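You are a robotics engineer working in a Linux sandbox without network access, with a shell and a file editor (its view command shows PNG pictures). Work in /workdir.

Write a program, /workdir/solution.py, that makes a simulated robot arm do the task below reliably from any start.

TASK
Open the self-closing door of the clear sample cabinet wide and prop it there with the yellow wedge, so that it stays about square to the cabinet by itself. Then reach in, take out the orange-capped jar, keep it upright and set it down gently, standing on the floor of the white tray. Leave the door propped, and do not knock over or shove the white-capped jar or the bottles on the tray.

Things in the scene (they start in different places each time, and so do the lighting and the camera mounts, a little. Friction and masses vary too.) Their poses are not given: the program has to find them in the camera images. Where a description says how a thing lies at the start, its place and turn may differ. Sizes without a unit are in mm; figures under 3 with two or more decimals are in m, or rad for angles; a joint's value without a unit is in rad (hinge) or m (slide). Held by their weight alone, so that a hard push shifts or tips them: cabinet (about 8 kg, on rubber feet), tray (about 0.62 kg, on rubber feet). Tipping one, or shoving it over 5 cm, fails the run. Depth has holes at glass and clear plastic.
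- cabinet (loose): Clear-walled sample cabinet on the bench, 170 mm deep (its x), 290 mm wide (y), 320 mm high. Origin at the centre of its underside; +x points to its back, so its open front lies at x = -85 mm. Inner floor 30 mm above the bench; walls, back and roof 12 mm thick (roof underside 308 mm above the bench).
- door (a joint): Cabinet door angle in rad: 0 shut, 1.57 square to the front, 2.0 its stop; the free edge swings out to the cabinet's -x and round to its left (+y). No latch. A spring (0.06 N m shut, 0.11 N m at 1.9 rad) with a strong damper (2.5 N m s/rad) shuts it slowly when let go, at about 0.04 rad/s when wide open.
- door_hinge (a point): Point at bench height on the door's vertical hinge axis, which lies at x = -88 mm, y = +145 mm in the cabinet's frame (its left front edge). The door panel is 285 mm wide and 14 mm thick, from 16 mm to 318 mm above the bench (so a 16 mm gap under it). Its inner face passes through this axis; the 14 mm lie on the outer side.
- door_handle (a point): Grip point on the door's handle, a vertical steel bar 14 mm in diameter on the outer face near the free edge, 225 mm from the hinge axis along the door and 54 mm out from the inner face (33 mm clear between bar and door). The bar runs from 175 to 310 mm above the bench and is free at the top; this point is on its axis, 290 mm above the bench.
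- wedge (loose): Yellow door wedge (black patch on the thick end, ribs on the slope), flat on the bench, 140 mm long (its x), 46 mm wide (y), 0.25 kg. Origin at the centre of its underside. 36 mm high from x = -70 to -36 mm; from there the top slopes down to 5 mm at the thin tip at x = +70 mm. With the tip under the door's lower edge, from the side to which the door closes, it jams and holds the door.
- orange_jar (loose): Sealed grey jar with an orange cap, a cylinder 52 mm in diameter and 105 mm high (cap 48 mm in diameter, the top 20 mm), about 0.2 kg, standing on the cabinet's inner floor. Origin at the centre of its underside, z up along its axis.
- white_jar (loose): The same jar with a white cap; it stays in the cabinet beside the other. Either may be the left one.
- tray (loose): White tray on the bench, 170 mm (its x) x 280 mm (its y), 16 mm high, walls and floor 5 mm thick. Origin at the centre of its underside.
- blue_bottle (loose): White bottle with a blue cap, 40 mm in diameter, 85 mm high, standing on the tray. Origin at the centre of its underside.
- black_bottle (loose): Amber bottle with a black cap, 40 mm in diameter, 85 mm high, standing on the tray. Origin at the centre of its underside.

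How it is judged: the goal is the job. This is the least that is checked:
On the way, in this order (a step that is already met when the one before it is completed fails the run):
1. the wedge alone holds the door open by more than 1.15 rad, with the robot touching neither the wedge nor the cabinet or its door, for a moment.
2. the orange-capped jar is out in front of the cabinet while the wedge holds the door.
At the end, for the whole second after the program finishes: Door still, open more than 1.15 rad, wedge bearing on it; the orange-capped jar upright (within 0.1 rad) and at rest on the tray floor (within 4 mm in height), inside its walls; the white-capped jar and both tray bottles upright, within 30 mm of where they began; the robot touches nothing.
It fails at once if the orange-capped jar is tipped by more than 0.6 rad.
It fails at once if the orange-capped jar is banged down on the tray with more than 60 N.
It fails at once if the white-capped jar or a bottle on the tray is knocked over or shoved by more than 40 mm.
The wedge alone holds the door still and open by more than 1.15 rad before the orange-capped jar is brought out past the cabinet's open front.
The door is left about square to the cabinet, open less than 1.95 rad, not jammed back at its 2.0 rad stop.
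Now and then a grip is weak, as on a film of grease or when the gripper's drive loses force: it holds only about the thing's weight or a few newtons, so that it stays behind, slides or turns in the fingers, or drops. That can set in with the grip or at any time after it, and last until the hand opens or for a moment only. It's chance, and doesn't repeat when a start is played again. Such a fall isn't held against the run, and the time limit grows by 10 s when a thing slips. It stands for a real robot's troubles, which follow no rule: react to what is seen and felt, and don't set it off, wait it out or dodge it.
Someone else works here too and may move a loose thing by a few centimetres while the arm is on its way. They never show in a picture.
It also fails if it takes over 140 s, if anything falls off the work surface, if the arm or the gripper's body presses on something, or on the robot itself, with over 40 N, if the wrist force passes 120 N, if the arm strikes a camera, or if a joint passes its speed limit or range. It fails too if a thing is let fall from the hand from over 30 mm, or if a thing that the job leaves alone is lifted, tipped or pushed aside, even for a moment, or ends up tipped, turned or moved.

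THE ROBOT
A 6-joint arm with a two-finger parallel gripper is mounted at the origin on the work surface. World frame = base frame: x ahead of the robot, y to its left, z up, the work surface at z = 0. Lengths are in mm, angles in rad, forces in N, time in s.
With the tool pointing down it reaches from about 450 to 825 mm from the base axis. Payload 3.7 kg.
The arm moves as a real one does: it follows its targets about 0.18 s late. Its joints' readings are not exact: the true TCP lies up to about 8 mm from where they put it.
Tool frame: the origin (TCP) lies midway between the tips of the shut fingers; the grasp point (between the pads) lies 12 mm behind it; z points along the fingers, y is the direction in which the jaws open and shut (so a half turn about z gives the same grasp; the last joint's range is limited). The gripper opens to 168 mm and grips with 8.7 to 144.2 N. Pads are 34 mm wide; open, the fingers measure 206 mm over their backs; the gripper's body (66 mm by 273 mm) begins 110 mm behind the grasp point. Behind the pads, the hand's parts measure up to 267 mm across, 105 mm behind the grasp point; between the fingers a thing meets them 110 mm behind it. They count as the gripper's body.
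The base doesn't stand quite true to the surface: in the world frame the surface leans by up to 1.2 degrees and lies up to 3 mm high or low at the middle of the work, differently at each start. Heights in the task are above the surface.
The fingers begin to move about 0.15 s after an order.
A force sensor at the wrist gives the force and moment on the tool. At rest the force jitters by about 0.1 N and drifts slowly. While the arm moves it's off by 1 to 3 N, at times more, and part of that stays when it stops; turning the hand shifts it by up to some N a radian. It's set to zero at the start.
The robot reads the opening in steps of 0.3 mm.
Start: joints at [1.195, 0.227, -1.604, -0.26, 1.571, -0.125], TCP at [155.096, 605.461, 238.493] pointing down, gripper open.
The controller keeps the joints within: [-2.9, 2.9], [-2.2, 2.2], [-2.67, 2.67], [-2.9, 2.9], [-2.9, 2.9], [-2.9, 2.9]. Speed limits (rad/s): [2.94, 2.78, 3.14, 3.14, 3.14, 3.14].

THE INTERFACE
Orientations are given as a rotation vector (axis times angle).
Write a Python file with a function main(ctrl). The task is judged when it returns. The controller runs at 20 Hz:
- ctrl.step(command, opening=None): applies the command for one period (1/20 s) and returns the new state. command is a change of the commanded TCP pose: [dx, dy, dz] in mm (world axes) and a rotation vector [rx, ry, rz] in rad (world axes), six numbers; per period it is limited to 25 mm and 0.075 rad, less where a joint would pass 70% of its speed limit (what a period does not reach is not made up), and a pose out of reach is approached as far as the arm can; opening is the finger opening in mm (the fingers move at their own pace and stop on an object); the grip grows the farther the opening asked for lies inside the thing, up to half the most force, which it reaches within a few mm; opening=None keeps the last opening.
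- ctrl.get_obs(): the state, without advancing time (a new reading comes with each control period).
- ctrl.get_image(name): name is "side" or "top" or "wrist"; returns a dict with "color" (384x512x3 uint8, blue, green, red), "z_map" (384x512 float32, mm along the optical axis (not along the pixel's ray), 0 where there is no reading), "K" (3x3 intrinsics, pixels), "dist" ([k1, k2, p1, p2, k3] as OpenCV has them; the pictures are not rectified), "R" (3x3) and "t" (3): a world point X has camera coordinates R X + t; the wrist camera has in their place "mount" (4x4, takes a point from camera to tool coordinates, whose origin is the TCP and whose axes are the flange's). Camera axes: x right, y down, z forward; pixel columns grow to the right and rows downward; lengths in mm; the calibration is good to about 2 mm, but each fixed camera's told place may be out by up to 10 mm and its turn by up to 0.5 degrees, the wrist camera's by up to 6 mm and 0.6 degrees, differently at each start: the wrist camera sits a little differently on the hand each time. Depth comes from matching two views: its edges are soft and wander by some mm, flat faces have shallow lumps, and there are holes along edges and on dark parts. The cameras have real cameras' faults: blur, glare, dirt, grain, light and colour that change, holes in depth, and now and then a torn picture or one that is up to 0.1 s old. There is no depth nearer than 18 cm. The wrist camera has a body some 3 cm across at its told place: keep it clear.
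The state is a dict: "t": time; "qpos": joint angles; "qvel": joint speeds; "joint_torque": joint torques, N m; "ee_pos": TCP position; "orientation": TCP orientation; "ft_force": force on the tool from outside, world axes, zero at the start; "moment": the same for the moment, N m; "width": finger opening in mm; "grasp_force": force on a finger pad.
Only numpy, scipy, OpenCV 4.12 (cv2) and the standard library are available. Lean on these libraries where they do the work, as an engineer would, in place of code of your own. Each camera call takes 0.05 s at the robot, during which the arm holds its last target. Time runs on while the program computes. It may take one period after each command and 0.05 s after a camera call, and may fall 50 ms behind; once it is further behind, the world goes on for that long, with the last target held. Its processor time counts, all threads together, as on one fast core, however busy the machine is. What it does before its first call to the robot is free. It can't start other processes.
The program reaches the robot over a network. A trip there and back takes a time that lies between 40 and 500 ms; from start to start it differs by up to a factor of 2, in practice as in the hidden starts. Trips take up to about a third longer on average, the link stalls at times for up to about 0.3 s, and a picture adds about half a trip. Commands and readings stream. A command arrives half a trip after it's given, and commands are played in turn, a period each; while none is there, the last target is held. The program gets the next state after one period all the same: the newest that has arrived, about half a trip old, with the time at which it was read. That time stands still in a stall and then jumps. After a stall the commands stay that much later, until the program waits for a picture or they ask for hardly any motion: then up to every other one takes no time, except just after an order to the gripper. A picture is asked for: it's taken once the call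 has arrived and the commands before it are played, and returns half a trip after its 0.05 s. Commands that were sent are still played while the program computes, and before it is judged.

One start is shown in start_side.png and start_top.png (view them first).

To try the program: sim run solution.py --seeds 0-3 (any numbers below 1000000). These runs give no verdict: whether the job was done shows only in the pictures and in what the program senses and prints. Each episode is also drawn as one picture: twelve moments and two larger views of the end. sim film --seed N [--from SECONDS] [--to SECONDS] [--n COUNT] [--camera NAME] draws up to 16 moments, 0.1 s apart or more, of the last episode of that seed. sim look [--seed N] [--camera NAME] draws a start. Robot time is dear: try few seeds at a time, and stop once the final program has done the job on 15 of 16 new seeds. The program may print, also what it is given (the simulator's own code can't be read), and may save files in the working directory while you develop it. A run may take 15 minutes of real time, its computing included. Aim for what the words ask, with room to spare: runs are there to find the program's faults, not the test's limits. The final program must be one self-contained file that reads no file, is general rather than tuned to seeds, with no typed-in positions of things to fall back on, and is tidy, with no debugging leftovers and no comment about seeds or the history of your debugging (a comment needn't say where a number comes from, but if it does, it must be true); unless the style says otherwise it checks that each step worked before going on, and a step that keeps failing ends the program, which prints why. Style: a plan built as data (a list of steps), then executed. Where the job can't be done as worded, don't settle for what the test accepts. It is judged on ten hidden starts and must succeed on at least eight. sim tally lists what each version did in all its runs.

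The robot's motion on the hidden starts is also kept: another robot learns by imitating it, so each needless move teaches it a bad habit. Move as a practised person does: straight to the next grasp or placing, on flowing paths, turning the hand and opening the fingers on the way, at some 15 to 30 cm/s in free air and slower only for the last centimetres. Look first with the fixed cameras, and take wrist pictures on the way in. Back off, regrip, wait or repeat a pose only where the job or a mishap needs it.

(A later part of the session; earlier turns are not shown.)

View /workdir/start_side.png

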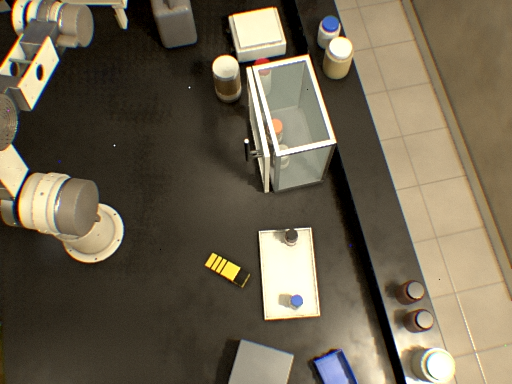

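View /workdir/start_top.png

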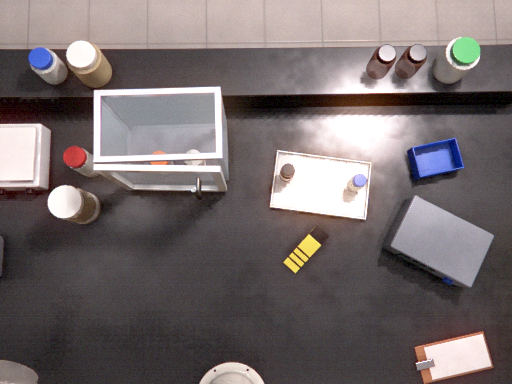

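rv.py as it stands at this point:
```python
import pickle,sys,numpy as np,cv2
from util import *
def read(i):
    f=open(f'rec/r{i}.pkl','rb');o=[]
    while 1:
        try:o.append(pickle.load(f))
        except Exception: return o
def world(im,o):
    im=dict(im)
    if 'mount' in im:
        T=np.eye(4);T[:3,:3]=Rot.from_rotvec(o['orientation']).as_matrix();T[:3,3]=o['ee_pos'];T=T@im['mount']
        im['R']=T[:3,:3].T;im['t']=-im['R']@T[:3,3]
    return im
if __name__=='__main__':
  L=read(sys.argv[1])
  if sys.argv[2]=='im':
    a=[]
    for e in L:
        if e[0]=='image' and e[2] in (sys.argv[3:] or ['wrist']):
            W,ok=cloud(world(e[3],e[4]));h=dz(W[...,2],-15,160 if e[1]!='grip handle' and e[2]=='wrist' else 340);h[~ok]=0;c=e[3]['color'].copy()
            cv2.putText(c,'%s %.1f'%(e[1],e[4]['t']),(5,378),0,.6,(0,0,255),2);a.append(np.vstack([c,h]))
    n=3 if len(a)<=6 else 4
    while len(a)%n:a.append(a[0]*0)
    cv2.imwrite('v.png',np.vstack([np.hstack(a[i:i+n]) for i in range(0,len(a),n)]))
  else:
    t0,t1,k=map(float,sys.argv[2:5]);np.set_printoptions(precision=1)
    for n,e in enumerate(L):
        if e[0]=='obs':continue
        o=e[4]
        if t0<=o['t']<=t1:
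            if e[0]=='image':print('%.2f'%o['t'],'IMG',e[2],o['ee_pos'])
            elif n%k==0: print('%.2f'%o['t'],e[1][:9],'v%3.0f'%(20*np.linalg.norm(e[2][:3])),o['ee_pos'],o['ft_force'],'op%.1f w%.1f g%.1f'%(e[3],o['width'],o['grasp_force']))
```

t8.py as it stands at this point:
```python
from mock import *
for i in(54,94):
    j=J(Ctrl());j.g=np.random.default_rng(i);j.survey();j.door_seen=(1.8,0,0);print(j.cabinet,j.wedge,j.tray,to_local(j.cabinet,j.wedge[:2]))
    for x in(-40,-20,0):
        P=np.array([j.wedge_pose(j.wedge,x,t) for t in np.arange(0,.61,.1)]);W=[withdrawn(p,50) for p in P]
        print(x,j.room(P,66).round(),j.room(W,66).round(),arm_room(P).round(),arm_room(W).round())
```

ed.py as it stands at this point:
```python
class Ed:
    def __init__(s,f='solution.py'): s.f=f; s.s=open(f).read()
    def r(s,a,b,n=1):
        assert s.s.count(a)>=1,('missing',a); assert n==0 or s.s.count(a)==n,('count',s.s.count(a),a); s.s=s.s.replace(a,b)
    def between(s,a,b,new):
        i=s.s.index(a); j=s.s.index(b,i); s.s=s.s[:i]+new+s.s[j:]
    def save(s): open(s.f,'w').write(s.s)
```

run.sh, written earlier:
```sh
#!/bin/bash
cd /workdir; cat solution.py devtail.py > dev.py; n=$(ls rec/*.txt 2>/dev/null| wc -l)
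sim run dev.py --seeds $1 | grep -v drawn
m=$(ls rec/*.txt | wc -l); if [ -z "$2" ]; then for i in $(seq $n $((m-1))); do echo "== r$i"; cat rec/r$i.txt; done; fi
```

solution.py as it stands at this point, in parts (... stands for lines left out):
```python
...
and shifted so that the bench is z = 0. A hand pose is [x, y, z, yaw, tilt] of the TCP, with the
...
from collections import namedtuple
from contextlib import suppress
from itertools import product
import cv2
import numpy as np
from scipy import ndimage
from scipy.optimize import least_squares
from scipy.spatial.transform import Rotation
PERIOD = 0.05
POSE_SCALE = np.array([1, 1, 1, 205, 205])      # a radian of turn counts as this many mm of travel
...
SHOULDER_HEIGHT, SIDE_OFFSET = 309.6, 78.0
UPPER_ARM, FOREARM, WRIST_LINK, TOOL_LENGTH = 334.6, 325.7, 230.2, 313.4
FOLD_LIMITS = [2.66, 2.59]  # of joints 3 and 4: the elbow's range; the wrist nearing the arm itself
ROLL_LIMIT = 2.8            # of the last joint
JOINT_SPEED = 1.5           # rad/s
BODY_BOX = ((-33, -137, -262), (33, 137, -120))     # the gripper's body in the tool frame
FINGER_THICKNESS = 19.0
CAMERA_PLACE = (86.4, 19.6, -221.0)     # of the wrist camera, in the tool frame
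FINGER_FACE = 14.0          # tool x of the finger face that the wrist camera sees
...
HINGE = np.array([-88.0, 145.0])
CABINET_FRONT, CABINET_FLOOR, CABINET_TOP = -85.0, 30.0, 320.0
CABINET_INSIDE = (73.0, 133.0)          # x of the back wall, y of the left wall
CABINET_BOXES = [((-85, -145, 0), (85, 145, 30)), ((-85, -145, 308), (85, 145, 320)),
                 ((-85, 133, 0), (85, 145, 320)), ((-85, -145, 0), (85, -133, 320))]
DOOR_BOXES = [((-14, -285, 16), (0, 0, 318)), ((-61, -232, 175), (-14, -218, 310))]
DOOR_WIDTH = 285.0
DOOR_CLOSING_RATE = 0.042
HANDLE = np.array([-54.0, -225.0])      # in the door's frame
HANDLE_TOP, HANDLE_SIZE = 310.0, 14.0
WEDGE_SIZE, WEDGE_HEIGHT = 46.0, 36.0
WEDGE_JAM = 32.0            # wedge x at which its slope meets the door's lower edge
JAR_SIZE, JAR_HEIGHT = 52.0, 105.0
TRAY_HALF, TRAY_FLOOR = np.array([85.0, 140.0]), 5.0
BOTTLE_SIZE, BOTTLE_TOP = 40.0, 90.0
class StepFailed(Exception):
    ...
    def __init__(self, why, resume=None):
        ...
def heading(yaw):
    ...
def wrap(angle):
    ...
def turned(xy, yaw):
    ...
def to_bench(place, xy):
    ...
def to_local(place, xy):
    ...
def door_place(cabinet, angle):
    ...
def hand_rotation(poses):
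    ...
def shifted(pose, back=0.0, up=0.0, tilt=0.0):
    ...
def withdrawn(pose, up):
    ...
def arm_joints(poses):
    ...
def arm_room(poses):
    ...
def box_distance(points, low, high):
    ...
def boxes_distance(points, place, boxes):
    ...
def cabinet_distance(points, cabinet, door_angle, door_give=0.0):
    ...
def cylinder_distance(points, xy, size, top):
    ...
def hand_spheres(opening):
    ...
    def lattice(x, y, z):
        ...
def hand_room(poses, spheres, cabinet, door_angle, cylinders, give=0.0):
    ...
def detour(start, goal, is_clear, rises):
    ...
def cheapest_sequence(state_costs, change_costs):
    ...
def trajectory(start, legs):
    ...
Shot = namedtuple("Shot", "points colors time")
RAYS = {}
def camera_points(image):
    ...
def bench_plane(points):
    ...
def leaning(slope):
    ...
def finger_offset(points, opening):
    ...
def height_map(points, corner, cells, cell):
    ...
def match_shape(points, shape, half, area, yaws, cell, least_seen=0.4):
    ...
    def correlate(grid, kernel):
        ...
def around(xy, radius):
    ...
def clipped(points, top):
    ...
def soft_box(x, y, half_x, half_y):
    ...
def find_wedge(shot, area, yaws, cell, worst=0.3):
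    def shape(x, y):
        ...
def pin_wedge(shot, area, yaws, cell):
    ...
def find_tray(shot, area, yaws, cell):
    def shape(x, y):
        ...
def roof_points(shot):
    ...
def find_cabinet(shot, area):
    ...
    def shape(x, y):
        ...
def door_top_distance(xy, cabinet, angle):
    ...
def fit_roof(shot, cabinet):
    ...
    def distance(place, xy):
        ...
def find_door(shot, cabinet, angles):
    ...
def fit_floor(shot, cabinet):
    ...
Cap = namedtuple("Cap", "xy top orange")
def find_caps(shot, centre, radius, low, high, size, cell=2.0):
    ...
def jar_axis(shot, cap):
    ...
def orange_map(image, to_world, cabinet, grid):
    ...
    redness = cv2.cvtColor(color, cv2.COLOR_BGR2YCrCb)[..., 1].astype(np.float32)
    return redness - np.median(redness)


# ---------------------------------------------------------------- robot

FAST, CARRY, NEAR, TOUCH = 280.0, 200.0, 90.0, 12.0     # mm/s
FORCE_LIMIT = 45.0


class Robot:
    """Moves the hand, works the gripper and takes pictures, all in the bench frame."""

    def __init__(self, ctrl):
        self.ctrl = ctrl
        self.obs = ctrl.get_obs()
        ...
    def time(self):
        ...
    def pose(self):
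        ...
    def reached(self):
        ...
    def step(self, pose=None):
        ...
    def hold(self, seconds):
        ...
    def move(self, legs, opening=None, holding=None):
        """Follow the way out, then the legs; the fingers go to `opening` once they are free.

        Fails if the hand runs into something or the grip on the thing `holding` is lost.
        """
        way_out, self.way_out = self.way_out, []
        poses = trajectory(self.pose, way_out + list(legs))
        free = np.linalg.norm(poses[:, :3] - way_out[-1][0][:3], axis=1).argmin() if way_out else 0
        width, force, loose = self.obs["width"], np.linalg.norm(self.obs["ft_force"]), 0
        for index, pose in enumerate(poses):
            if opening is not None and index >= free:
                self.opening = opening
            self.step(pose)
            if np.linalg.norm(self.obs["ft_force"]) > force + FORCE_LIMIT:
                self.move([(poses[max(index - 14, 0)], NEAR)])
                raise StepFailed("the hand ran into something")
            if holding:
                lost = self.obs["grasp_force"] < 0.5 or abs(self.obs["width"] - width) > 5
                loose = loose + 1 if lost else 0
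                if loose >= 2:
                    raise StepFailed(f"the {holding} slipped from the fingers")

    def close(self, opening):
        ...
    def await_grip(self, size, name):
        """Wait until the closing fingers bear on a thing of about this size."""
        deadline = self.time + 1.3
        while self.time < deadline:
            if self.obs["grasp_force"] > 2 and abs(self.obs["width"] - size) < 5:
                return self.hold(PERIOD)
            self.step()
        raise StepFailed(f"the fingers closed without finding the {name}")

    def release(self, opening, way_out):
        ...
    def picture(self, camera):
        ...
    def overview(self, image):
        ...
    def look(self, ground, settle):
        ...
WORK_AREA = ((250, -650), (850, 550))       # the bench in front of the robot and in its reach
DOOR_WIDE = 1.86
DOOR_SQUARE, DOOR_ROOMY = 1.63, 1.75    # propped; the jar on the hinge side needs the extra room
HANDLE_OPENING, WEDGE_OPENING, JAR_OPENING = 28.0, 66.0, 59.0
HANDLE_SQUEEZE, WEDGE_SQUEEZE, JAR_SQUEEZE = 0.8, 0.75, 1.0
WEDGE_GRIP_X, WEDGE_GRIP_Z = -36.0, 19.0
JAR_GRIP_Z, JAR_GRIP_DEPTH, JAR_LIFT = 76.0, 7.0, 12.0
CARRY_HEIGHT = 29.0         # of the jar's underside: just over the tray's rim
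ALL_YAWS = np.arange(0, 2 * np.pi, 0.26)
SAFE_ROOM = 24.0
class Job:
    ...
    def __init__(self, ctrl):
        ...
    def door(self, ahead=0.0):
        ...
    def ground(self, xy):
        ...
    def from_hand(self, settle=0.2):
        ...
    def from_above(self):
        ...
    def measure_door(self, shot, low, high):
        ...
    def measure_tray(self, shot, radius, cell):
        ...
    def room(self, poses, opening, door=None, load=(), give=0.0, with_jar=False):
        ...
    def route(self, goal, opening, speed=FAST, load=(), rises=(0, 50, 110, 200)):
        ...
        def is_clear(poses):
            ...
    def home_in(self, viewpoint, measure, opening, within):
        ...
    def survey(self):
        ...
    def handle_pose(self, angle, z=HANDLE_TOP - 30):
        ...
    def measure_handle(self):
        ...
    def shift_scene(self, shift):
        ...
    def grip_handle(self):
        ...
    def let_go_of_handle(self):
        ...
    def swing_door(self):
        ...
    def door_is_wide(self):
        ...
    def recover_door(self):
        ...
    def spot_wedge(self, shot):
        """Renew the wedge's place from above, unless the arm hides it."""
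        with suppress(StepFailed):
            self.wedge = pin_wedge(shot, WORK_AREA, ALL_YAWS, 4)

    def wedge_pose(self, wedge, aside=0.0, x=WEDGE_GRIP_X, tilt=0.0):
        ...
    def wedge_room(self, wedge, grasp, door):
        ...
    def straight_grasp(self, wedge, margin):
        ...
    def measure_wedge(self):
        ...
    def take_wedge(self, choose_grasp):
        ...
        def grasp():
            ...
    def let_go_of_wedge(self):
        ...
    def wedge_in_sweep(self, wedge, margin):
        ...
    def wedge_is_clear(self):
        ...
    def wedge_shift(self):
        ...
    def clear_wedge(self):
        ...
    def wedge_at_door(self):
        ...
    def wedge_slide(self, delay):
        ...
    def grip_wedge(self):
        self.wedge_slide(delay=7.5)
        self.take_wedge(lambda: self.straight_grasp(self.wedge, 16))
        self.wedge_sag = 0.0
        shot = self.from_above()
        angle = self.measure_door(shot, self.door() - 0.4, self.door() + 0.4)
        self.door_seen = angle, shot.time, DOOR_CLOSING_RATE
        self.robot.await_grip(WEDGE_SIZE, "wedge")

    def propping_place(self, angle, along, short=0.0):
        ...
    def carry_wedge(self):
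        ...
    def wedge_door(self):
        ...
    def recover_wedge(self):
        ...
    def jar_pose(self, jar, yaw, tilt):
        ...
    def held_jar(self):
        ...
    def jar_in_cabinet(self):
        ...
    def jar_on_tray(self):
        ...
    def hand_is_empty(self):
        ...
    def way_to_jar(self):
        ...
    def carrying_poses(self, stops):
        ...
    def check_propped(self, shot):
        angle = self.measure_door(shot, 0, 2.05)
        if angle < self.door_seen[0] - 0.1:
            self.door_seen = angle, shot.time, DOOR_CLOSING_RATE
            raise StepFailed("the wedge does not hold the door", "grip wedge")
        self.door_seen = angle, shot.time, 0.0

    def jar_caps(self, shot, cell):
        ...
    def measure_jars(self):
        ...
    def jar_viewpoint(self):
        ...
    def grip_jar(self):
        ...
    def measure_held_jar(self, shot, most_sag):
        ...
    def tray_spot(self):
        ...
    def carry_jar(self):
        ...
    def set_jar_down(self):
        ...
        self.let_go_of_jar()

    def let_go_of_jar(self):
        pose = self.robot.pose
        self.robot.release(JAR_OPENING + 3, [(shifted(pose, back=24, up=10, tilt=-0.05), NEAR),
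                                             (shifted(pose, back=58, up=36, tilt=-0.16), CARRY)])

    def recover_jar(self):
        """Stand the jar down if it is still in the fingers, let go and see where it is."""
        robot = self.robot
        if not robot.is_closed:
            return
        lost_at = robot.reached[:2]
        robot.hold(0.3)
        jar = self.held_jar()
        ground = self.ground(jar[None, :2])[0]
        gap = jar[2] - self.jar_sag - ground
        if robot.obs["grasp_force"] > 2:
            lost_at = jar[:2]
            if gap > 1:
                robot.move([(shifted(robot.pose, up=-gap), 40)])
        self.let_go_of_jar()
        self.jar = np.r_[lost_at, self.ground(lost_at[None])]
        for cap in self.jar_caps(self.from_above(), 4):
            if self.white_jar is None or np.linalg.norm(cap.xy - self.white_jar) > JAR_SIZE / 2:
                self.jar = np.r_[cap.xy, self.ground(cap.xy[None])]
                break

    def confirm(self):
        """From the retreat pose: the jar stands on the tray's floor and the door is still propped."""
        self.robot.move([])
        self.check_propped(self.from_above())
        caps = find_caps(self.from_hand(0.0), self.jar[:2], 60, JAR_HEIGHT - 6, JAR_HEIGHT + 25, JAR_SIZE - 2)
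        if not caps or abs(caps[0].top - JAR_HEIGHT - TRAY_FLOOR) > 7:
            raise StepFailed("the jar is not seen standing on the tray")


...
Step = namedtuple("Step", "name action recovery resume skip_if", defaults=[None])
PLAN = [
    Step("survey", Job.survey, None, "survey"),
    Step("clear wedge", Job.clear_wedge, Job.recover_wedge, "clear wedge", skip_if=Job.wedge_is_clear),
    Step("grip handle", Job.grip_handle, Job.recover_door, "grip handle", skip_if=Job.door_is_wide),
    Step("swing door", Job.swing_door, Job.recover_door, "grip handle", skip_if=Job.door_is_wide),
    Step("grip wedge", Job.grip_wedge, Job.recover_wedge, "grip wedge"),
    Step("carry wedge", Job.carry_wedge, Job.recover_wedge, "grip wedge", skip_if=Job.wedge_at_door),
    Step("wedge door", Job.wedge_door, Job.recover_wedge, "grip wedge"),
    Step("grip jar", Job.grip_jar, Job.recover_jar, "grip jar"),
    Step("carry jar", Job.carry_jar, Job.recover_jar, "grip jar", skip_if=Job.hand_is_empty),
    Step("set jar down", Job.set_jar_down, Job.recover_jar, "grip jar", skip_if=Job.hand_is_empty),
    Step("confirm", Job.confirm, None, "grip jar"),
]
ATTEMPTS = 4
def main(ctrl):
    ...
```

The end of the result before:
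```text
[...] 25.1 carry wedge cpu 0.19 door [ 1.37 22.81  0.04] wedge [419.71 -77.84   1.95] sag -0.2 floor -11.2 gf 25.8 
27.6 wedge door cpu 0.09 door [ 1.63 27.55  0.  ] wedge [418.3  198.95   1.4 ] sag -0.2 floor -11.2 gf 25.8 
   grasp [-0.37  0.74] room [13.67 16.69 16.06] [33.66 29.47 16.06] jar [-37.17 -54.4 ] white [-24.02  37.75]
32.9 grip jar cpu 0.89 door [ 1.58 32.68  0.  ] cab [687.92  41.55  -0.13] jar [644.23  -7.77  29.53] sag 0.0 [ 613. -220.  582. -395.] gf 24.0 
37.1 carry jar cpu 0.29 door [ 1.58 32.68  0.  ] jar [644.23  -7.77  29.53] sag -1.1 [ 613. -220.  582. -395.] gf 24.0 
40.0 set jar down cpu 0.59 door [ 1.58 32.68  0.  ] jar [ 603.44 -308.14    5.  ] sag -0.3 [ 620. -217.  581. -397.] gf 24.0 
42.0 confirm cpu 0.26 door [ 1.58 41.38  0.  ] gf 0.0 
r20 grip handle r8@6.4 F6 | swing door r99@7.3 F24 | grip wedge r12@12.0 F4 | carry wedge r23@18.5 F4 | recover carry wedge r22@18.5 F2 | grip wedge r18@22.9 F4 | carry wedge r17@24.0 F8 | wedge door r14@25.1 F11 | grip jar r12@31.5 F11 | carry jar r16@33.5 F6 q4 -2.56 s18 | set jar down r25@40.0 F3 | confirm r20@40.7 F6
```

```bash
cd /workdir && sim film --seed 200 --from 33.4 --to 39 --n 12; python3 rv.py 19 im; ls -t *.png | head
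```

```text
picture: /workdir/pics/part_3_200.png
v.png
v0.png
v4.png
v_side.png
v_top.png
start_side.png
start_top.png
```

View /workdir/pics/part_3_200.png

View /workdir/v.png

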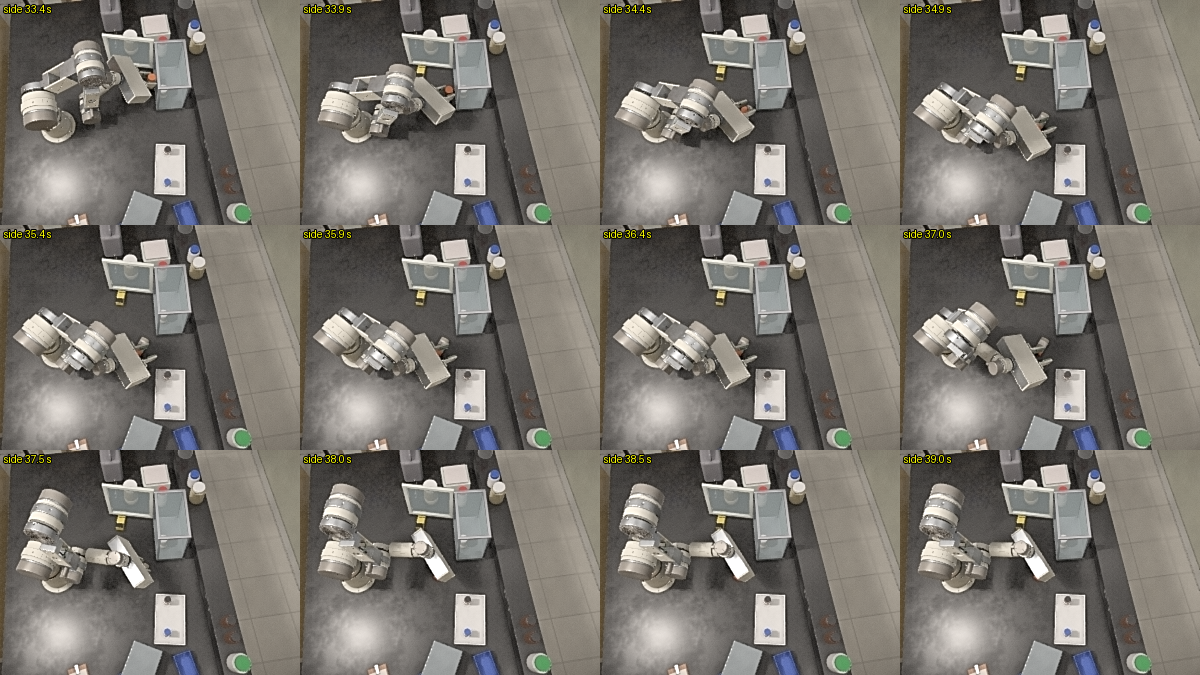

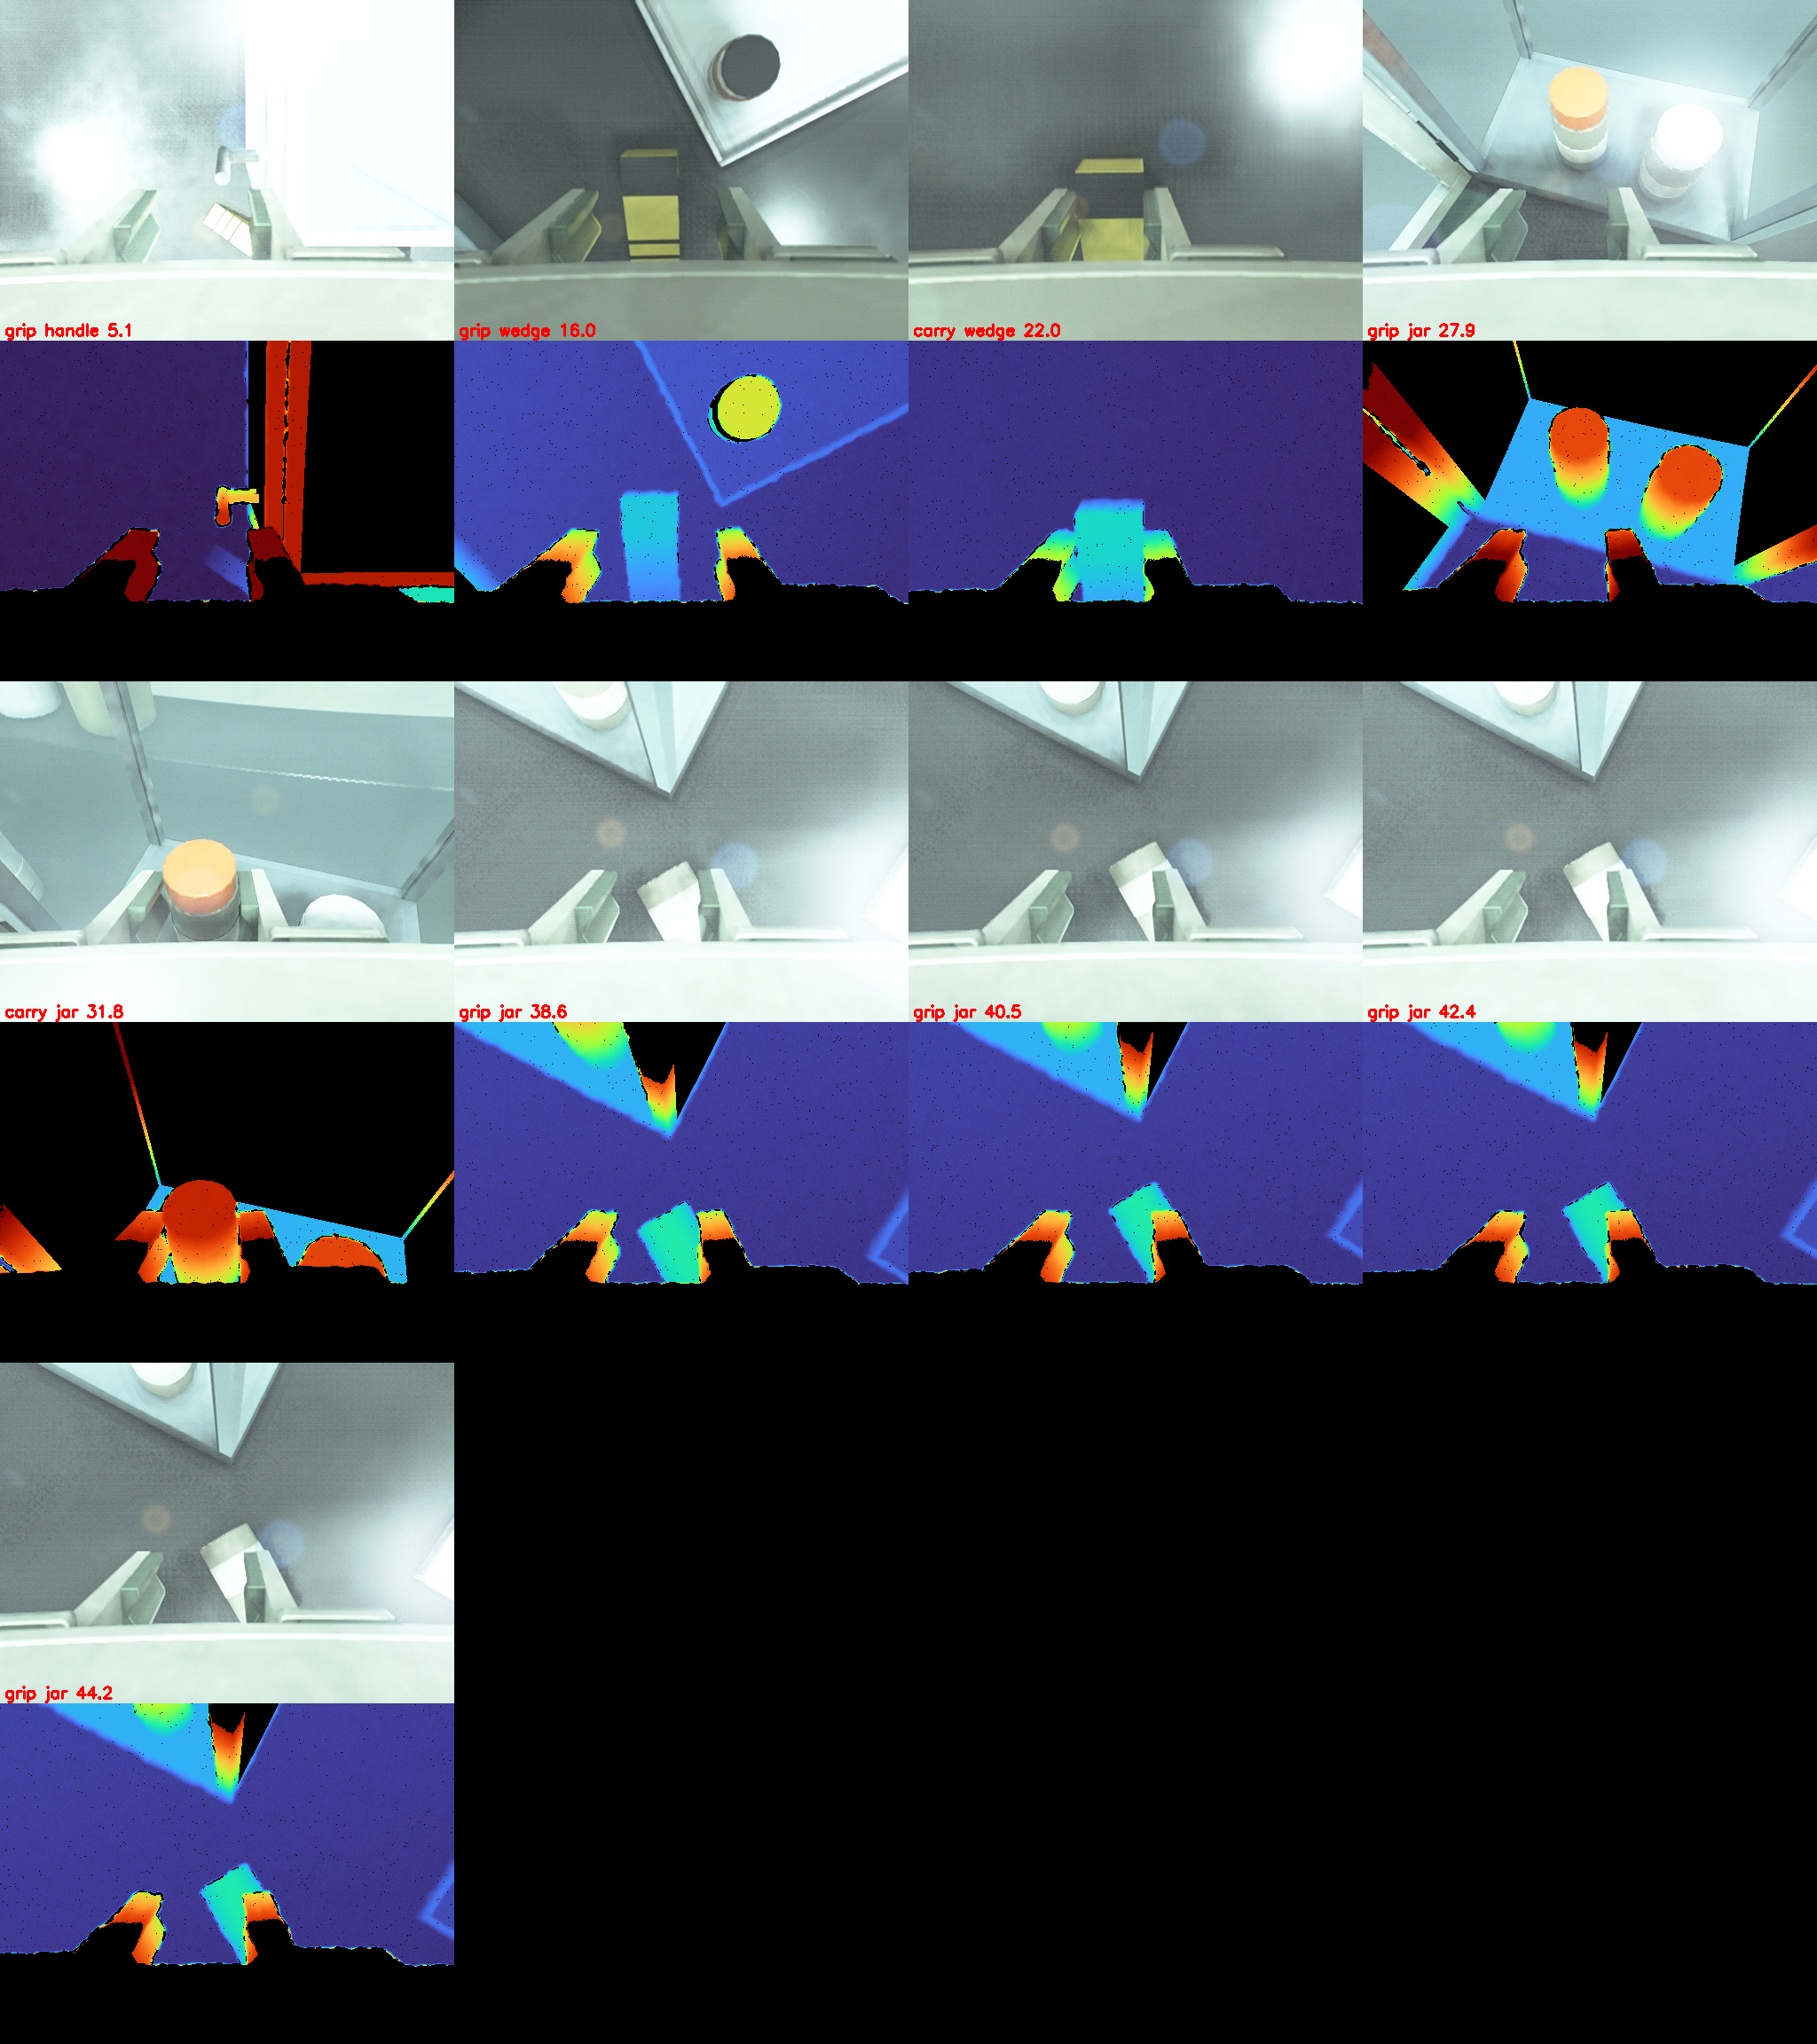

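```bash
cd /workdir && FAULT='("carry jar",1,52.0)' ./run.sh 202; FAULT='("wedge door",22,46.2)' ./run.sh 203;  FAULT='("swing door",25,14.6)' ./run.sh 204
```

```text
seed 202: ran (46.63 s, 1.07 s of it while the program computed)
  peaks (forces smoothed over 0.04 s; joint_speed as a share of its limit): {'wrist_N': 15.27, 'joint_speed': 0.48}
  printed:
    rec 21
    29.7 s, carry jar: the jar has slid in the fingers
    Done after 45.1 s.
1 run
== r21
1.1 survey cpu 0.89 door [0.05 1.07 0.02] cab [675.52 125.88   0.06] wedge [ 316.   -307.      1.92] sag 0.0 floor 1.1 gf 0.0 
7.2 grip handle cpu 0.34 door [-0.01  6.37  0.  ] cab [669.18 132.52   0.06] gf 14.9 [-2.16 -1.19 -1.62]
10.9 swing door cpu 0.36 door [ 1.86 10.26  0.04] gf 0.0 
17.2 grip wedge cpu 1.03 door [ 1.61 17.07  0.04] wedge [ 308.   -292.      1.92] sag 0.0 floor -4.3 gf 26.5 
20.9 carry wedge cpu 0.21 door [ 1.61 17.07  0.04] wedge [ 308.   -292.      1.92] sag 2.6 floor -7.6 gf 28.0 
22.7 wedge door cpu 0.06 door [ 1.63 22.72  0.  ] wedge [372.79 240.18   1.57] sag 2.6 floor -7.6 gf 26.0 
   grasp [-0.21  0.74] room [12.1   9.6   9.59] [28.49 27.84 14.48] jar [-35.6  -51.37] white [-33.4   35.06]
28.4 grip jar cpu 0.92 door [ 1.61 28.28  0.  ] cab [665.97 130.68   0.05] jar [633.05  77.56  29.41] sag 0.0 [ 612. -353.  623. -191.] gf 24.4 
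   INJECT 28.3917
   FAIL the jar has slid in the fingers
29.7 carry jar cpu 0.05 door [ 1.61 28.28  0.  ] jar [633.05  77.56  29.41] sag 10.8 [ 612. -353.  623. -191.] gf 0.2 
30.9 recover carry jar cpu 0.12 door [ 1.61 28.28  0.  ] jar [637.84  76.68  30.  ] sag 10.8 [ 612. -353.  623. -191.] gf 0.0 
   grasp [-0.21  0.74] room [12.23  8.92  8.92] [28.53 27.47 14.11] jar [-35.24 -51.52] white [-33.62  34.37]
35.6 grip jar cpu 0.82 door [ 1.62 35.51  0.  ] cab [666.23 130.96   0.05] jar [633.47  77.83  29.34] sag 0.0 [ 610. -354.  621. -191.] gf 24.0 
40.0 carry jar cpu 0.27 door [ 1.62 35.51  0.  ] jar [633.47  77.83  29.34] sag -0.0 [ 610. -354.  621. -191.] gf 24.0 
42.9 set jar down cpu 0.38 door [ 1.62 35.51  0.  ] jar [ 592.47 -270.84    5.  ] sag 0.7 [ 623. -190.  612. -357.] gf 24.0 
45.1 confirm cpu 0.24 door [ 1.61 44.41  0.  ] gf 0.0 
r21 grip handle r7@6.3 F5 | swing door r99@7.2 F15 | grip wedge r16@11.9 F3 | carry wedge r50@19.9 F9 q3 -2.63 | wedge door r36@22.6 F11 | grip jar r9@27.4 F11 | carry jar r13@28.9 F2 | recover carry jar r13@30.2 F1 | grip jar r8@34.6 F2 | carry jar r11@38.0 F4 q3 -2.62 q4 -2.56 s17 | set jar down r18@42.7 F4 q4 -2.50 s29 | confirm r13@43.6 F7
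seed 203: ran (53.63 s, 1.69 s of it while the program computed)
  peaks (forces smoothed over 0.04 s; joint_speed as a share of its limit): {'wrist_N': 14.84, 'joint_speed': 0.53}; upsets: ['wedge was moved 23 mm at 13.0 s']
  printed:
    rec 22
    24.1 s, grip jar: the wedge does not hold the door
    24.1 s, grip wedge: the hand has no room at the wedge
    Done after 52.2 s.
1 run
== r22
0.7 survey cpu 0.82 door [0.   0.73 0.02] cab [661.   232.94   0.06] wedge [ 418.  -198.     2.5] sag 0.0 floor -5.2 gf 0.0 
6.2 grip handle cpu 0.32 door [-0.    5.57  0.  ] cab [666.56 221.01   0.06] gf 13.5 [1.17 2.25 2.19]
9.7 swing door cpu 0.37 door [1.86 9.27 0.04] gf 0.0 
15.9 grip wedge cpu 0.75 door [ 1.61 15.7   0.04] wedge [ 405.   -187.      2.44] sag 0.0 floor -6.2 gf 38.8 
19.3 carry wedge cpu 0.24 door [ 1.61 15.7   0.04] wedge [ 405.   -187.      2.44] sag 1.7 floor -8.3 gf 39.6 
   INJECT 20.3417
21.5 wedge door cpu 0.07 door [ 1.75 21.49  0.  ] wedge [367.48 352.12   1.45] sag 1.7 floor -8.3 gf 1.4 
   FAIL the wedge does not hold the door
24.1 grip jar cpu 0.30 door [ 1.62 24.1   0.04] cab [666.56 221.01   0.06] jar [647.64 251.91  30.  ] sag 0.0 [ 584. -235.  635. -408.] gf 0.0 
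   FAIL the hand has no room at the wedge
24.1 grip wedge cpu 0.00 door [ 1.62 24.1   0.04] wedge [367.48 352.12   1.45] sag 1.7 floor -8.3 gf 0.0 
29.4 grip handle cpu 0.60 door [ 1.59 28.77  0.  ] cab [668.93 221.87   0.06] gf 14.6 [1.17 2.25 2.19]
30.8 swing door cpu 0.40 door [ 1.86 30.37  0.04] gf 0.0 
36.2 grip wedge cpu 1.12 door [ 1.65 35.98  0.04] wedge [367.  323.    1.5] sag 0.0 floor -7.5 gf 25.7 
37.4 wedge door cpu 0.04 door [ 1.75 37.39  0.  ] wedge [369.85 352.98   1.45] sag 0.0 floor -7.5 gf 25.5 
   grasp [0.36 0.94] room [9.94 8.72 4.69] [9.94 8.72 8.99] jar [-25.33  37.94] white [-22.42 -52.7 ]
42.5 grip jar cpu 0.93 door [ 1.73 42.38  0.  ] cab [662.96 218.34   0.06] jar [635.45 254.73  28.64] sag 0.0 [ 587. -238.  637. -409.] gf 23.3 
47.9 carry jar cpu 0.49 door [ 1.73 42.38  0.  ] jar [635.45 254.73  28.64] sag -0.4 [ 587. -238.  637. -409.] gf 23.7 
50.5 set jar down cpu 0.58 door [ 1.73 42.38  0.  ] jar [ 580.69 -330.98    5.  ] sag 0.5 [ 581. -240.  631. -414.] gf 23.7 
52.2 confirm cpu 0.27 door [ 1.74 51.78  0.  ] gf 0.0 
r22 grip handle r9@5.3 F4 | swing door r99@6.2 F16 | grip wedge r13@10.7 F4 | carry wedge r46@18.3 F8 q3 -2.61 | wedge door r36@21.4 F8 | grip jar r24@22.9 F3 | grip handle r9@28.5 F14 | swing door r99@29.5 F15 | grip wedge r16@31.7 F4 | wedge door r36@37.2 F11 | grip jar r4@42.5 F11 q4 -2.57 s17 | carry jar r4@43.1 F4 q3 -2.63 q4 -2.57 s17 | set jar down r23@50.1 F3 | confirm r18@51.1 F2
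seed 204: ran (37.05 s, 1.43 s of it while the program computed)
  peaks (forces smoothed over 0.04 s; joint_speed as a share of its limit): {'wrist_N': 18.5, 'joint_speed': 0.56}
  printed:
    rec 23
    Done after 35.6 s.
1 run
== r23
0.8 survey cpu 0.62 door [0.05 0.81 0.02] cab [700.95  86.09  -0.07] wedge [ 463.   -188.      2.92] sag 0.0 floor 0.3 gf 0.0 
6.9 grip handle cpu 0.34 door [-0.02  6.22  0.  ] cab [685.96  94.54  -0.07] gf 14.9 [ 0.76 -0.19 -1.34]
   INJECT 8.125
10.6 swing door cpu 0.47 door [ 1.86 10.07  0.04] gf 0.0 
16.5 grip wedge cpu 0.96 door [ 1.63 16.28  0.04] wedge [ 447.  -173.     2.8] sag 0.0 floor -4.3 gf 26.3 
19.4 carry wedge cpu 0.20 door [ 1.63 16.28  0.04] wedge [ 447.  -173.     2.8] sag 0.8 floor -5.5 gf 26.4 
21.5 wedge door cpu 0.08 door [ 1.75 21.49  0.  ] wedge [405.86 262.43   1.33] sag 0.8 floor -5.5 gf 26.1 
   grasp [0.21 0.86] room [18.39 10.03  6.52] [18.39 10.03  9.99] jar [-40.62  32.71] white [-17.67 -52.61]
26.8 grip jar cpu 0.84 door [ 1.74 26.68  0.  ] cab [687.29  94.26  -0.07] jar [648.9  129.56  30.02] sag 0.0 [ 617. -349.  647. -180.] gf 24.7 
31.1 carry jar cpu 0.40 door [ 1.74 26.68  0.  ] jar [648.9  129.56  30.02] sag -0.8 [ 617. -349.  647. -180.] gf 24.8 
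33.8 set jar down cpu 0.43 door [ 1.74 26.68  0.  ] jar [ 609.   -264.55    5.  ] sag -0.0 [ 627. -351.  650. -179.] gf 24.8 
35.6 confirm cpu 0.20 door [ 1.74 35.13  0.  ] gf 0.0 
r23 grip handle r6@6.0 F5 | swing door r99@7.0 F19 | grip wedge r18@11.7 F3 | carry wedge r30@17.6 F9 | wedge door r35@21.3 F10 | grip jar r7@26.8 F10 q4 -2.51 s27 | carry jar r6@28.1 F5 q4 -2.57 s16 | set jar down r23@33.8 F10 q4 -2.50 s30 | confirm r18@34.2 F12
```

```bash
cd /workdir && cat > t8.py <<'E'
from rv import *
import itertools
for i in range(5,24):
    L=[e for e in read(i) if e[0]=='step']
    s=''
    for name,g in itertools.groupby(L,lambda e:e[1]):
        g=list(g)
        if name in('swing door','carry wedge','wedge door','carry jar','set jar down'):
            op=g[0][3];f=[e[4]['grasp_force'] for e in g if e[3]==op]
            s+=' | %s %.0f %.0f-%.0f'%(name,f[0],min(f),max(f))
    print(i,s)
E
python3 t8.py; grep -l "slipped" rec/*.txt
```

```text
5  | swing door 8 8-16 | wedge door 36 35-36 | carry jar 24 24-24 | set jar down 24 24-24
6  | swing door 15 15-15 | wedge door 36 35-36 | carry jar 23 23-23 | set jar down 23 23-23
7  | swing door 2 2-16 | wedge door 29 27-29 | carry jar 24 24-24 | set jar down 24 24-24
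8  | swing door 15 15-16 | wedge door 31 31-31 | carry jar 24 24-24 | set jar down 24 24-24
9  | swing door 15 15-15 | wedge door 33 33-33 | carry jar 24 24-24 | set jar down 24 24-24
10  | swing door 6 6-17 | wedge door 29 28-29 | carry jar 22 22-22 | set jar down 22 22-22
11  | swing door 15 15-16 | wedge door 26 26-26 | carry jar 21 21-21 | set jar down 21 21-21
12  | swing door 15 15-16 | wedge door 27 19-27 | carry jar 23 23-23 | set jar down 23 23-23
13  | swing door 15 15-17 | carry wedge 26 26-26 | wedge door 26 26-26 | carry jar 24 24-24 | set jar down 24 24-24
14  | swing door 15 15-16 | carry wedge 33 0-33 | swing door 15 15-15
15  | swing door 15 15-16 | carry wedge 26 26-26 | wedge door 26 26-26 | carry jar 24 23-24 | set jar down 23 23-23
16  | swing door 15 15-16 | carry wedge 27 27-27 | wedge door 27 23-27 | carry jar 23 23-23 | set jar down 23 23-23
17  | swing door 8 8-16 | carry wedge 26 26-26 | wedge door 26 26-26 | carry jar 23 23-23 | set jar down 23 23-23
18  | swing door 15 15-16 | carry wedge 26 26-26 | wedge door 26 26-26 | carry jar 24 24-24 | set jar down 24 24-24
19  | swing door 15 15-16 | carry wedge 29 22-29 | wedge door 26 26-26 | carry jar 24 24-24
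20  | swing door 10 10-16 | carry wedge 26 26-26 | carry wedge 26 26-26 | wedge door 26 26-26 | carry jar 24 24-24 | set jar down 24 24-24
21  | swing door 15 15-16 | carry wedge 28 28-28 | wedge door 28 26-28 | carry jar 24 0-25 | carry jar 24 24-24 | set jar down 24 24-24
22  | swing door 15 15-16 | carry wedge 40 40-40 | wedge door 40 40-40 | swing door 15 15-15 | wedge door 26 26-26 | carry jar 24 24-24 | set jar down 24 24-24
23  | swing door 15 15-16 | carry wedge 26 26-26 | wedge door 26 26-26 | carry jar 25 25-25 | set jar down 25 25-25
rec/r14.txt
rec/r19.txt
rec/r20.txt
```

```bash
cd /workdir && python3 - <<'E'
from ed import Ed
e=Ed('solution.py')
e.r("FORCE_LIMIT = 45.0\n","FORCE_LIMIT = 45.0\nLEAST_GRIP = {\"handle\": 0.5, \"wedge\": 8.0, \"jar\": 8.0}     # N; the handle is only caged by the fingers\n")
e.r('lost = self.obs["grasp_force"] < 0.5 or','lost = self.obs["grasp_force"] < LEAST_GRIP[holding] or')
e.r('raise StepFailed(f"the {holding} slipped from the fingers")','raise StepFailed(f"the grip on the {holding} gave way")')
e.r('if self.obs["grasp_force"] > 2 and abs(','if self.obs["grasp_force"] > LEAST_GRIP[name] + 1.5 and abs(')
e.r('the fingers closed without finding the {name}','the fingers found no firm grip on the {name}')
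e.r('''            self.door_seen = angle, shot.time, DOOR_CLOSING_RATE
            raise StepFailed("the wedge does not hold''','''            self.door_seen = angle, shot.time, DOOR_CLOSING_RATE
            self.spot_wedge(shot)
            raise StepFailed("the wedge does not hold''')
e.between("    def recover_jar(self):","    def confirm(self):",'''    def stand_jar_nearby(self):
        """Lower the held jar where it is, or drawn back as far as it takes to be clear of an edge."""
        robot, jar = self.robot, self.held_jar()
        rim = (JAR_SIZE / 2 + 7) * heading(np.arange(0, 2 * np.pi, 0.4)).T
        for back in np.arange(0, 81, 5.0):
            ground = self.ground(jar[:2] - back * heading(robot.pose[3]) + rim)
            if np.ptp(ground) == 0:
                break
        over = shifted(robot.pose, back=back)
        drop = max(jar[2] - self.jar_sag - ground[0] - 1, 0)
        robot.move([(over, NEAR), (shifted(over, up=-drop), 40)])

    def recover_jar(self):
        """Stand the jar down if it is still in the fingers, let go and see where it is."""
        robot = self.robot
        if not robot.is_closed:
            return
        lost_at = robot.reached[:2]
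        robot.hold(0.3)
        if robot.obs["grasp_force"] > 0.5:
            with suppress(StepFailed):
                self.measure_held_jar(self.from_hand(0.0), JAR_HEIGHT)
            self.stand_jar_nearby()
            lost_at = self.held_jar()[:2]
        self.let_go_of_jar()
        self.jar = np.r_[lost_at, self.ground(lost_at[None])]
        for cap in self.jar_caps(self.from_above(), 4):
            if self.white_jar is None or np.linalg.norm(cap.xy - self.white_jar) > JAR_SIZE / 2:
                self.jar = np.r_[cap.xy, self.ground(cap.xy[None])]
                break

''')
e.r('''            with suppress(StepFailed):
                self.measure_held_jar(self.from_hand(0.0), JAR_HEIGHT)
''','''            self.measure_held_jar(self.from_hand(0.0), np.inf)
''')
e.save()
E
sed -n '/def stand_jar_nearby/,/def confirm/p' solution.py | head -5; python3 rv.py 21 28.2 30 2 | head -30
```

```text
    def stand_jar_nearby(self):
        """Lower the held jar where it is, or drawn back as far as it takes to be clear of an edge."""
        robot, jar = self.robot, self.held_jar()
        rim = (JAR_SIZE / 2 + 7) * heading(np.arange(0, 2 * np.pi, 0.4)).T
        for back in np.arange(0, 81, 5.0):
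28.28 IMG top [637.9  76.1  89.1]
28.39 grip jar v  0 [638.   76.1  89. ] [-0.5  0.7  0.9] op51.0 w51.6 g24.4
28.49 carry jar v 10 [638.   76.1  89. ] [-0.5  0.7  1.8] op52.0 w51.6 g24.5
28.58 carry jar v 37 [638.   76.1  89. ] [-0.7  0.4  2. ] op52.0 w51.6 g24.5
28.69 carry jar v 48 [638.   76.1  88.9] [-0.3  0.7  2.1] op52.0 w51.6 g24.5
28.79 carry jar v 23 [638.   76.1  88.8] [-0.3  0.9  2. ] op52.0 w51.6 g24.5
28.89 carry jar v  2 [638.   76.1  88.8] [-0.3  0.9  2.2] op52.0 w51.6 g24.5
28.99 carry jar v  0 [638.   76.1  88.7] [-0.1  1.   0.8] op52.0 w51.9 g1.1
29.08 carry jar v  0 [637.9  76.   89.3] [ 0.3  0.8 -1.2] op52.0 w51.9 g0.2
29.73 IMG wrist [638.   75.9 100.6]
29.78 recover c v  0 [638.   75.9 100.6] [0.  0.9 0.1] op52.0 w51.9 g0.2
29.88 recover c v  0 [638.   76.  100.5] [-0.1  0.7  0.3] op52.0 w51.9 g0.2
29.98 recover c v  0 [637.9  76.  100.5] [-0.2  0.9  0.2] op52.0 w51.9 g0.2
```

```bash
cd /workdir && FAULT='("carry jar",50,51.8)' ./run.sh 205; FAULT='("carry wedge",1,46.1)' ./run.sh 206
```

```text
seed 205: ran (45.53 s, 1.49 s of it while the program computed)
  peaks (forces smoothed over 0.04 s; joint_speed as a share of its limit): {'wrist_N': 25.85, 'joint_speed': 0.54}; upsets: ['wedge was moved 21 mm at 12.7 s']
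  printed:
    rec 24
    16.5 s, carry wedge: the grip on the wedge gave way
    35.1 s, carry jar: the grip on the jar gave way
    40.3 s, grip jar: the jars are not both seen standing
    41.6 s, grip jar: the jars are not both seen standing
    42.9 s, grip jar: the jars are not both seen standing
    44.1 s, grip jar: the jars are not both seen standing
    Giving up: 'grip jar' failed 4 times.
1 run
== r24
0.7 survey cpu 0.82 door [0.06 0.72 0.02] cab [701.44 -17.03  -0.08] wedge [ 369.   -209.      2.31] sag 0.0 floor -5.5 gf 0.0 
6.7 grip handle cpu 0.30 door [-0.    6.16  0.  ] cab [702.11 -22.24  -0.08] gf 2.5 [ 6.36 -1.41 -2.86]
10.2 swing door cpu 0.44 door [1.86 9.78 0.04] gf 0.0 
15.7 grip wedge cpu 0.70 door [ 1.58 15.43  0.04] wedge [ 363.   -227.      2.37] sag 0.0 floor -7.1 gf 25.9 
   FAIL the grip on the wedge gave way
16.5 carry wedge cpu 0.07 door [ 1.58 15.43  0.04] wedge [ 363.   -227.      2.37] sag 0.0 floor -7.1 gf 0.0 
18.2 recover carry wedge cpu 0.42 door [ 1.51 17.16  0.04] wedge [ 360.59 -220.91    2.34] sag 0.0 floor -10.0 gf 0.0 
21.2 grip wedge cpu 0.73 door [ 1.37 20.97  0.04] wedge [ 361.59 -221.91    2.37] sag 0.0 floor -8.8 gf 25.8 
23.4 carry wedge cpu 0.18 door [ 1.37 20.97  0.04] wedge [ 361.59 -221.91    2.37] sag -0.7 floor -9.6 gf 25.8 
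26.4 wedge door cpu 0.09 door [ 1.75 26.35  0.  ] wedge [423.82 148.62   1.32] sag -0.7 floor -9.6 gf 25.7 
   grasp [0.17 0.9 ] room [8.48 5.53 4.28] [12.43  6.92  6.74] jar [-30.81  32.13] white [-31.79 -51.38]
31.6 grip jar cpu 0.85 door [ 1.66 31.38  0.  ] cab [696.94 -17.59  -0.11] jar [669.69  17.61  29.46] sag 0.0 [ 653. -245.  568. -417.] gf 22.6 
   INJECT 34.5667
   FAIL the grip on the jar gave way
35.1 carry jar cpu 0.18 door [ 1.66 31.38  0.  ] jar [669.69  17.61  29.46] sag -0.2 [ 653. -245.  568. -417.] gf 3.8 
37.8 recover carry jar cpu 0.19 door [ 1.66 31.38  0.  ] jar [ 491.11 -235.27    0.  ] sag -0.0 [ 653. -245.  568. -417.] gf 0.0 
   FAIL the jars are not both seen standing
40.3 grip jar cpu 0.26 door [ 1.66 39.78  0.  ] cab [696.94 -17.59  -0.11] jar [ 491.11 -235.27    0.  ] sag -0.0 [ 653. -245.  568. -417.] gf 0.0 
40.3 recover grip jar cpu 0.00 door [ 1.66 39.78  0.  ] jar [ 491.11 -235.27    0.  ] sag -0.0 [ 653. -245.  568. -417.] gf 0.0 
   FAIL the jars are not both seen standing
41.6 grip jar cpu 0.23 door [ 1.66 41.1   0.  ] cab [696.94 -17.59  -0.11] jar [ 491.11 -235.27    0.  ] sag -0.0 [ 653. -245.  568. -417.] gf 0.0 
41.6 recover grip jar cpu 0.00 door [ 1.66 41.1   0.  ] jar [ 491.11 -235.27    0.  ] sag -0.0 [ 653. -245.  568. -417.] gf 0.0 
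   FAIL the jars are not both seen standing
42.9 grip jar cpu 0.28 door [ 1.66 42.35  0.  ] cab [696.94 -17.59  -0.11] jar [ 491.11 -235.27    0.  ] sag -0.0 [ 653. -245.  568. -417.] gf 0.0 
42.9 recover grip jar cpu 0.00 door [ 1.66 42.35  0.  ] jar [ 491.11 -235.27    0.  ] sag -0.0 [ 653. -245.  568. -417.] gf 0.0 
   FAIL the jars are not both seen standing
44.1 grip jar cpu 0.26 door [ 1.66 43.69  0.  ] cab [696.94 -17.59  -0.11] jar [ 491.11 -235.27    0.  ] sag -0.0 [ 653. -245.  568. -417.] gf 0.0 
r24 grip handle r9@5.9 F8 | swing door r99@6.7 F27 | grip wedge r13@11.1 F4 | carry wedge r98@16.5 F4 | recover carry wedge r84@17.2 F2 | grip wedge r84@18.8 F2 | carry wedge r16@23.0 F8 | wedge door r-1@24.6 F9 | grip jar r4@31.6 F8 q4 -2.52 s25 | carry jar r4@33.3 F3 q4 -2.56 s17 | recover carry jar r33@35.1 F9 q4 -2.63 s5 | grip jar r98@37.9 F2 q3 -2.67 q4 -2.63 s5
seed 206: ran (50.83 s, 1.56 s of it while the program computed)
  peaks (forces smoothed over 0.04 s; joint_speed as a share of its limit): {'wrist_N': 28.49, 'joint_speed': 0.43}; upsets: ['wedge was moved 22 mm at 13.3 s']
  printed:
    rec 25
    16.8 s, carry wedge: the grip on the wedge gave way
    23.0 s, carry wedge: the grip on the wedge gave way
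    Done after 49.4 s.
1 run
== r25
0.9 survey cpu 0.54 door [0.   0.93 0.02] cab [692.74 148.61  -0.04] wedge [ 471.   -157.      3.22] sag 0.0 floor -7.1 gf 0.0 
6.6 grip handle cpu 0.24 door [-0.02  5.93  0.  ] cab [692.81 147.99  -0.04] gf 13.7 [ 4.03  0.94 -0.53]
10.3 swing door cpu 0.36 door [1.86 9.77 0.04] gf 0.0 
16.2 grip wedge cpu 0.64 door [ 1.64 16.04  0.04] wedge [ 458.   -135.      3.18] sag 0.0 floor -13.7 gf 26.7 
   INJECT 16.2333
   FAIL the grip on the wedge gave way
16.8 carry wedge cpu 0.05 door [ 1.64 16.04  0.04] wedge [ 458.   -135.      3.18] sag 0.0 floor -13.7 gf 3.0 
18.8 recover carry wedge cpu 0.34 door [ 1.58 17.63  0.04] wedge [ 453.49 -131.37    3.14] sag 0.0 floor -16.7 gf 0.0 
22.1 grip wedge cpu 0.55 door [ 1.41 21.86  0.04] wedge [ 454.49 -132.37    3.18] sag 0.0 floor -15.1 gf 26.4 
   FAIL the grip on the wedge gave way
23.0 carry wedge cpu 0.04 door [ 1.41 21.86  0.04] wedge [ 454.49 -132.37    3.18] sag 0.0 floor -15.1 gf 0.0 
25.0 recover carry wedge cpu 0.45 door [ 1.34 23.77  0.04] wedge [ 453.34 -129.56    3.18] sag 0.0 floor -16.8 gf 0.0 
28.4 grip wedge cpu 0.58 door [ 1.17 28.22  0.04] wedge [ 454.34 -128.56    3.18] sag 0.0 floor -14.8 gf 26.4 
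31.1 carry wedge cpu 0.19 door [ 1.17 28.22  0.04] wedge [ 454.34 -128.56    3.18] sag -0.5 floor -14.7 gf 26.5 
34.2 wedge door cpu 0.10 door [ 1.63 34.23  0.  ] wedge [408.91 285.22   1.47] sag -0.5 floor -14.7 gf 26.0 
   grasp [-0.22  0.78] room [18.92  9.17  9.11] [34.13 25.72 11.91] jar [-25.29 -51.64] white [-19.43  32.22]
39.7 grip jar cpu 0.75 door [ 1.62 39.47  0.  ] cab [691.99 146.77  -0.04] jar [664.72  96.15  29.31] sag 0.0 [ 640. -437.  645. -242.] gf 23.5 
44.7 carry jar cpu 0.32 door [ 1.62 39.47  0.  ] jar [664.72  96.15  29.31] sag -1.2 [ 640. -437.  645. -242.] gf 23.5 
47.4 set jar down cpu 0.43 door [ 1.62 39.47  0.  ] jar [ 614.89 -339.12    5.  ] sag -0.4 [ 639. -440.  643. -239.] gf 23.5 
49.4 confirm cpu 0.24 door [ 1.63 48.83  0.  ] gf 0.0 
r25 grip handle r4@5.7 F5 | swing door r99@6.7 F30 | grip wedge r18@11.3 F4 | carry wedge r80@16.6 F8 | recover carry wedge r73@17.7 F4 | grip wedge r73@19.4 F2 | carry wedge r81@23.0 F3 | recover carry wedge r62@23.9 F3 | grip wedge r61@25.6 F3 | carry wedge r13@30.5 F9 | wedge door r4@32.3 F11 | grip jar r9@38.7 F9 | carry jar r12@40.3 F4 q4 -2.56 s18 | set jar down r36@47.0 F2 | confirm r31@48.0 F1
```

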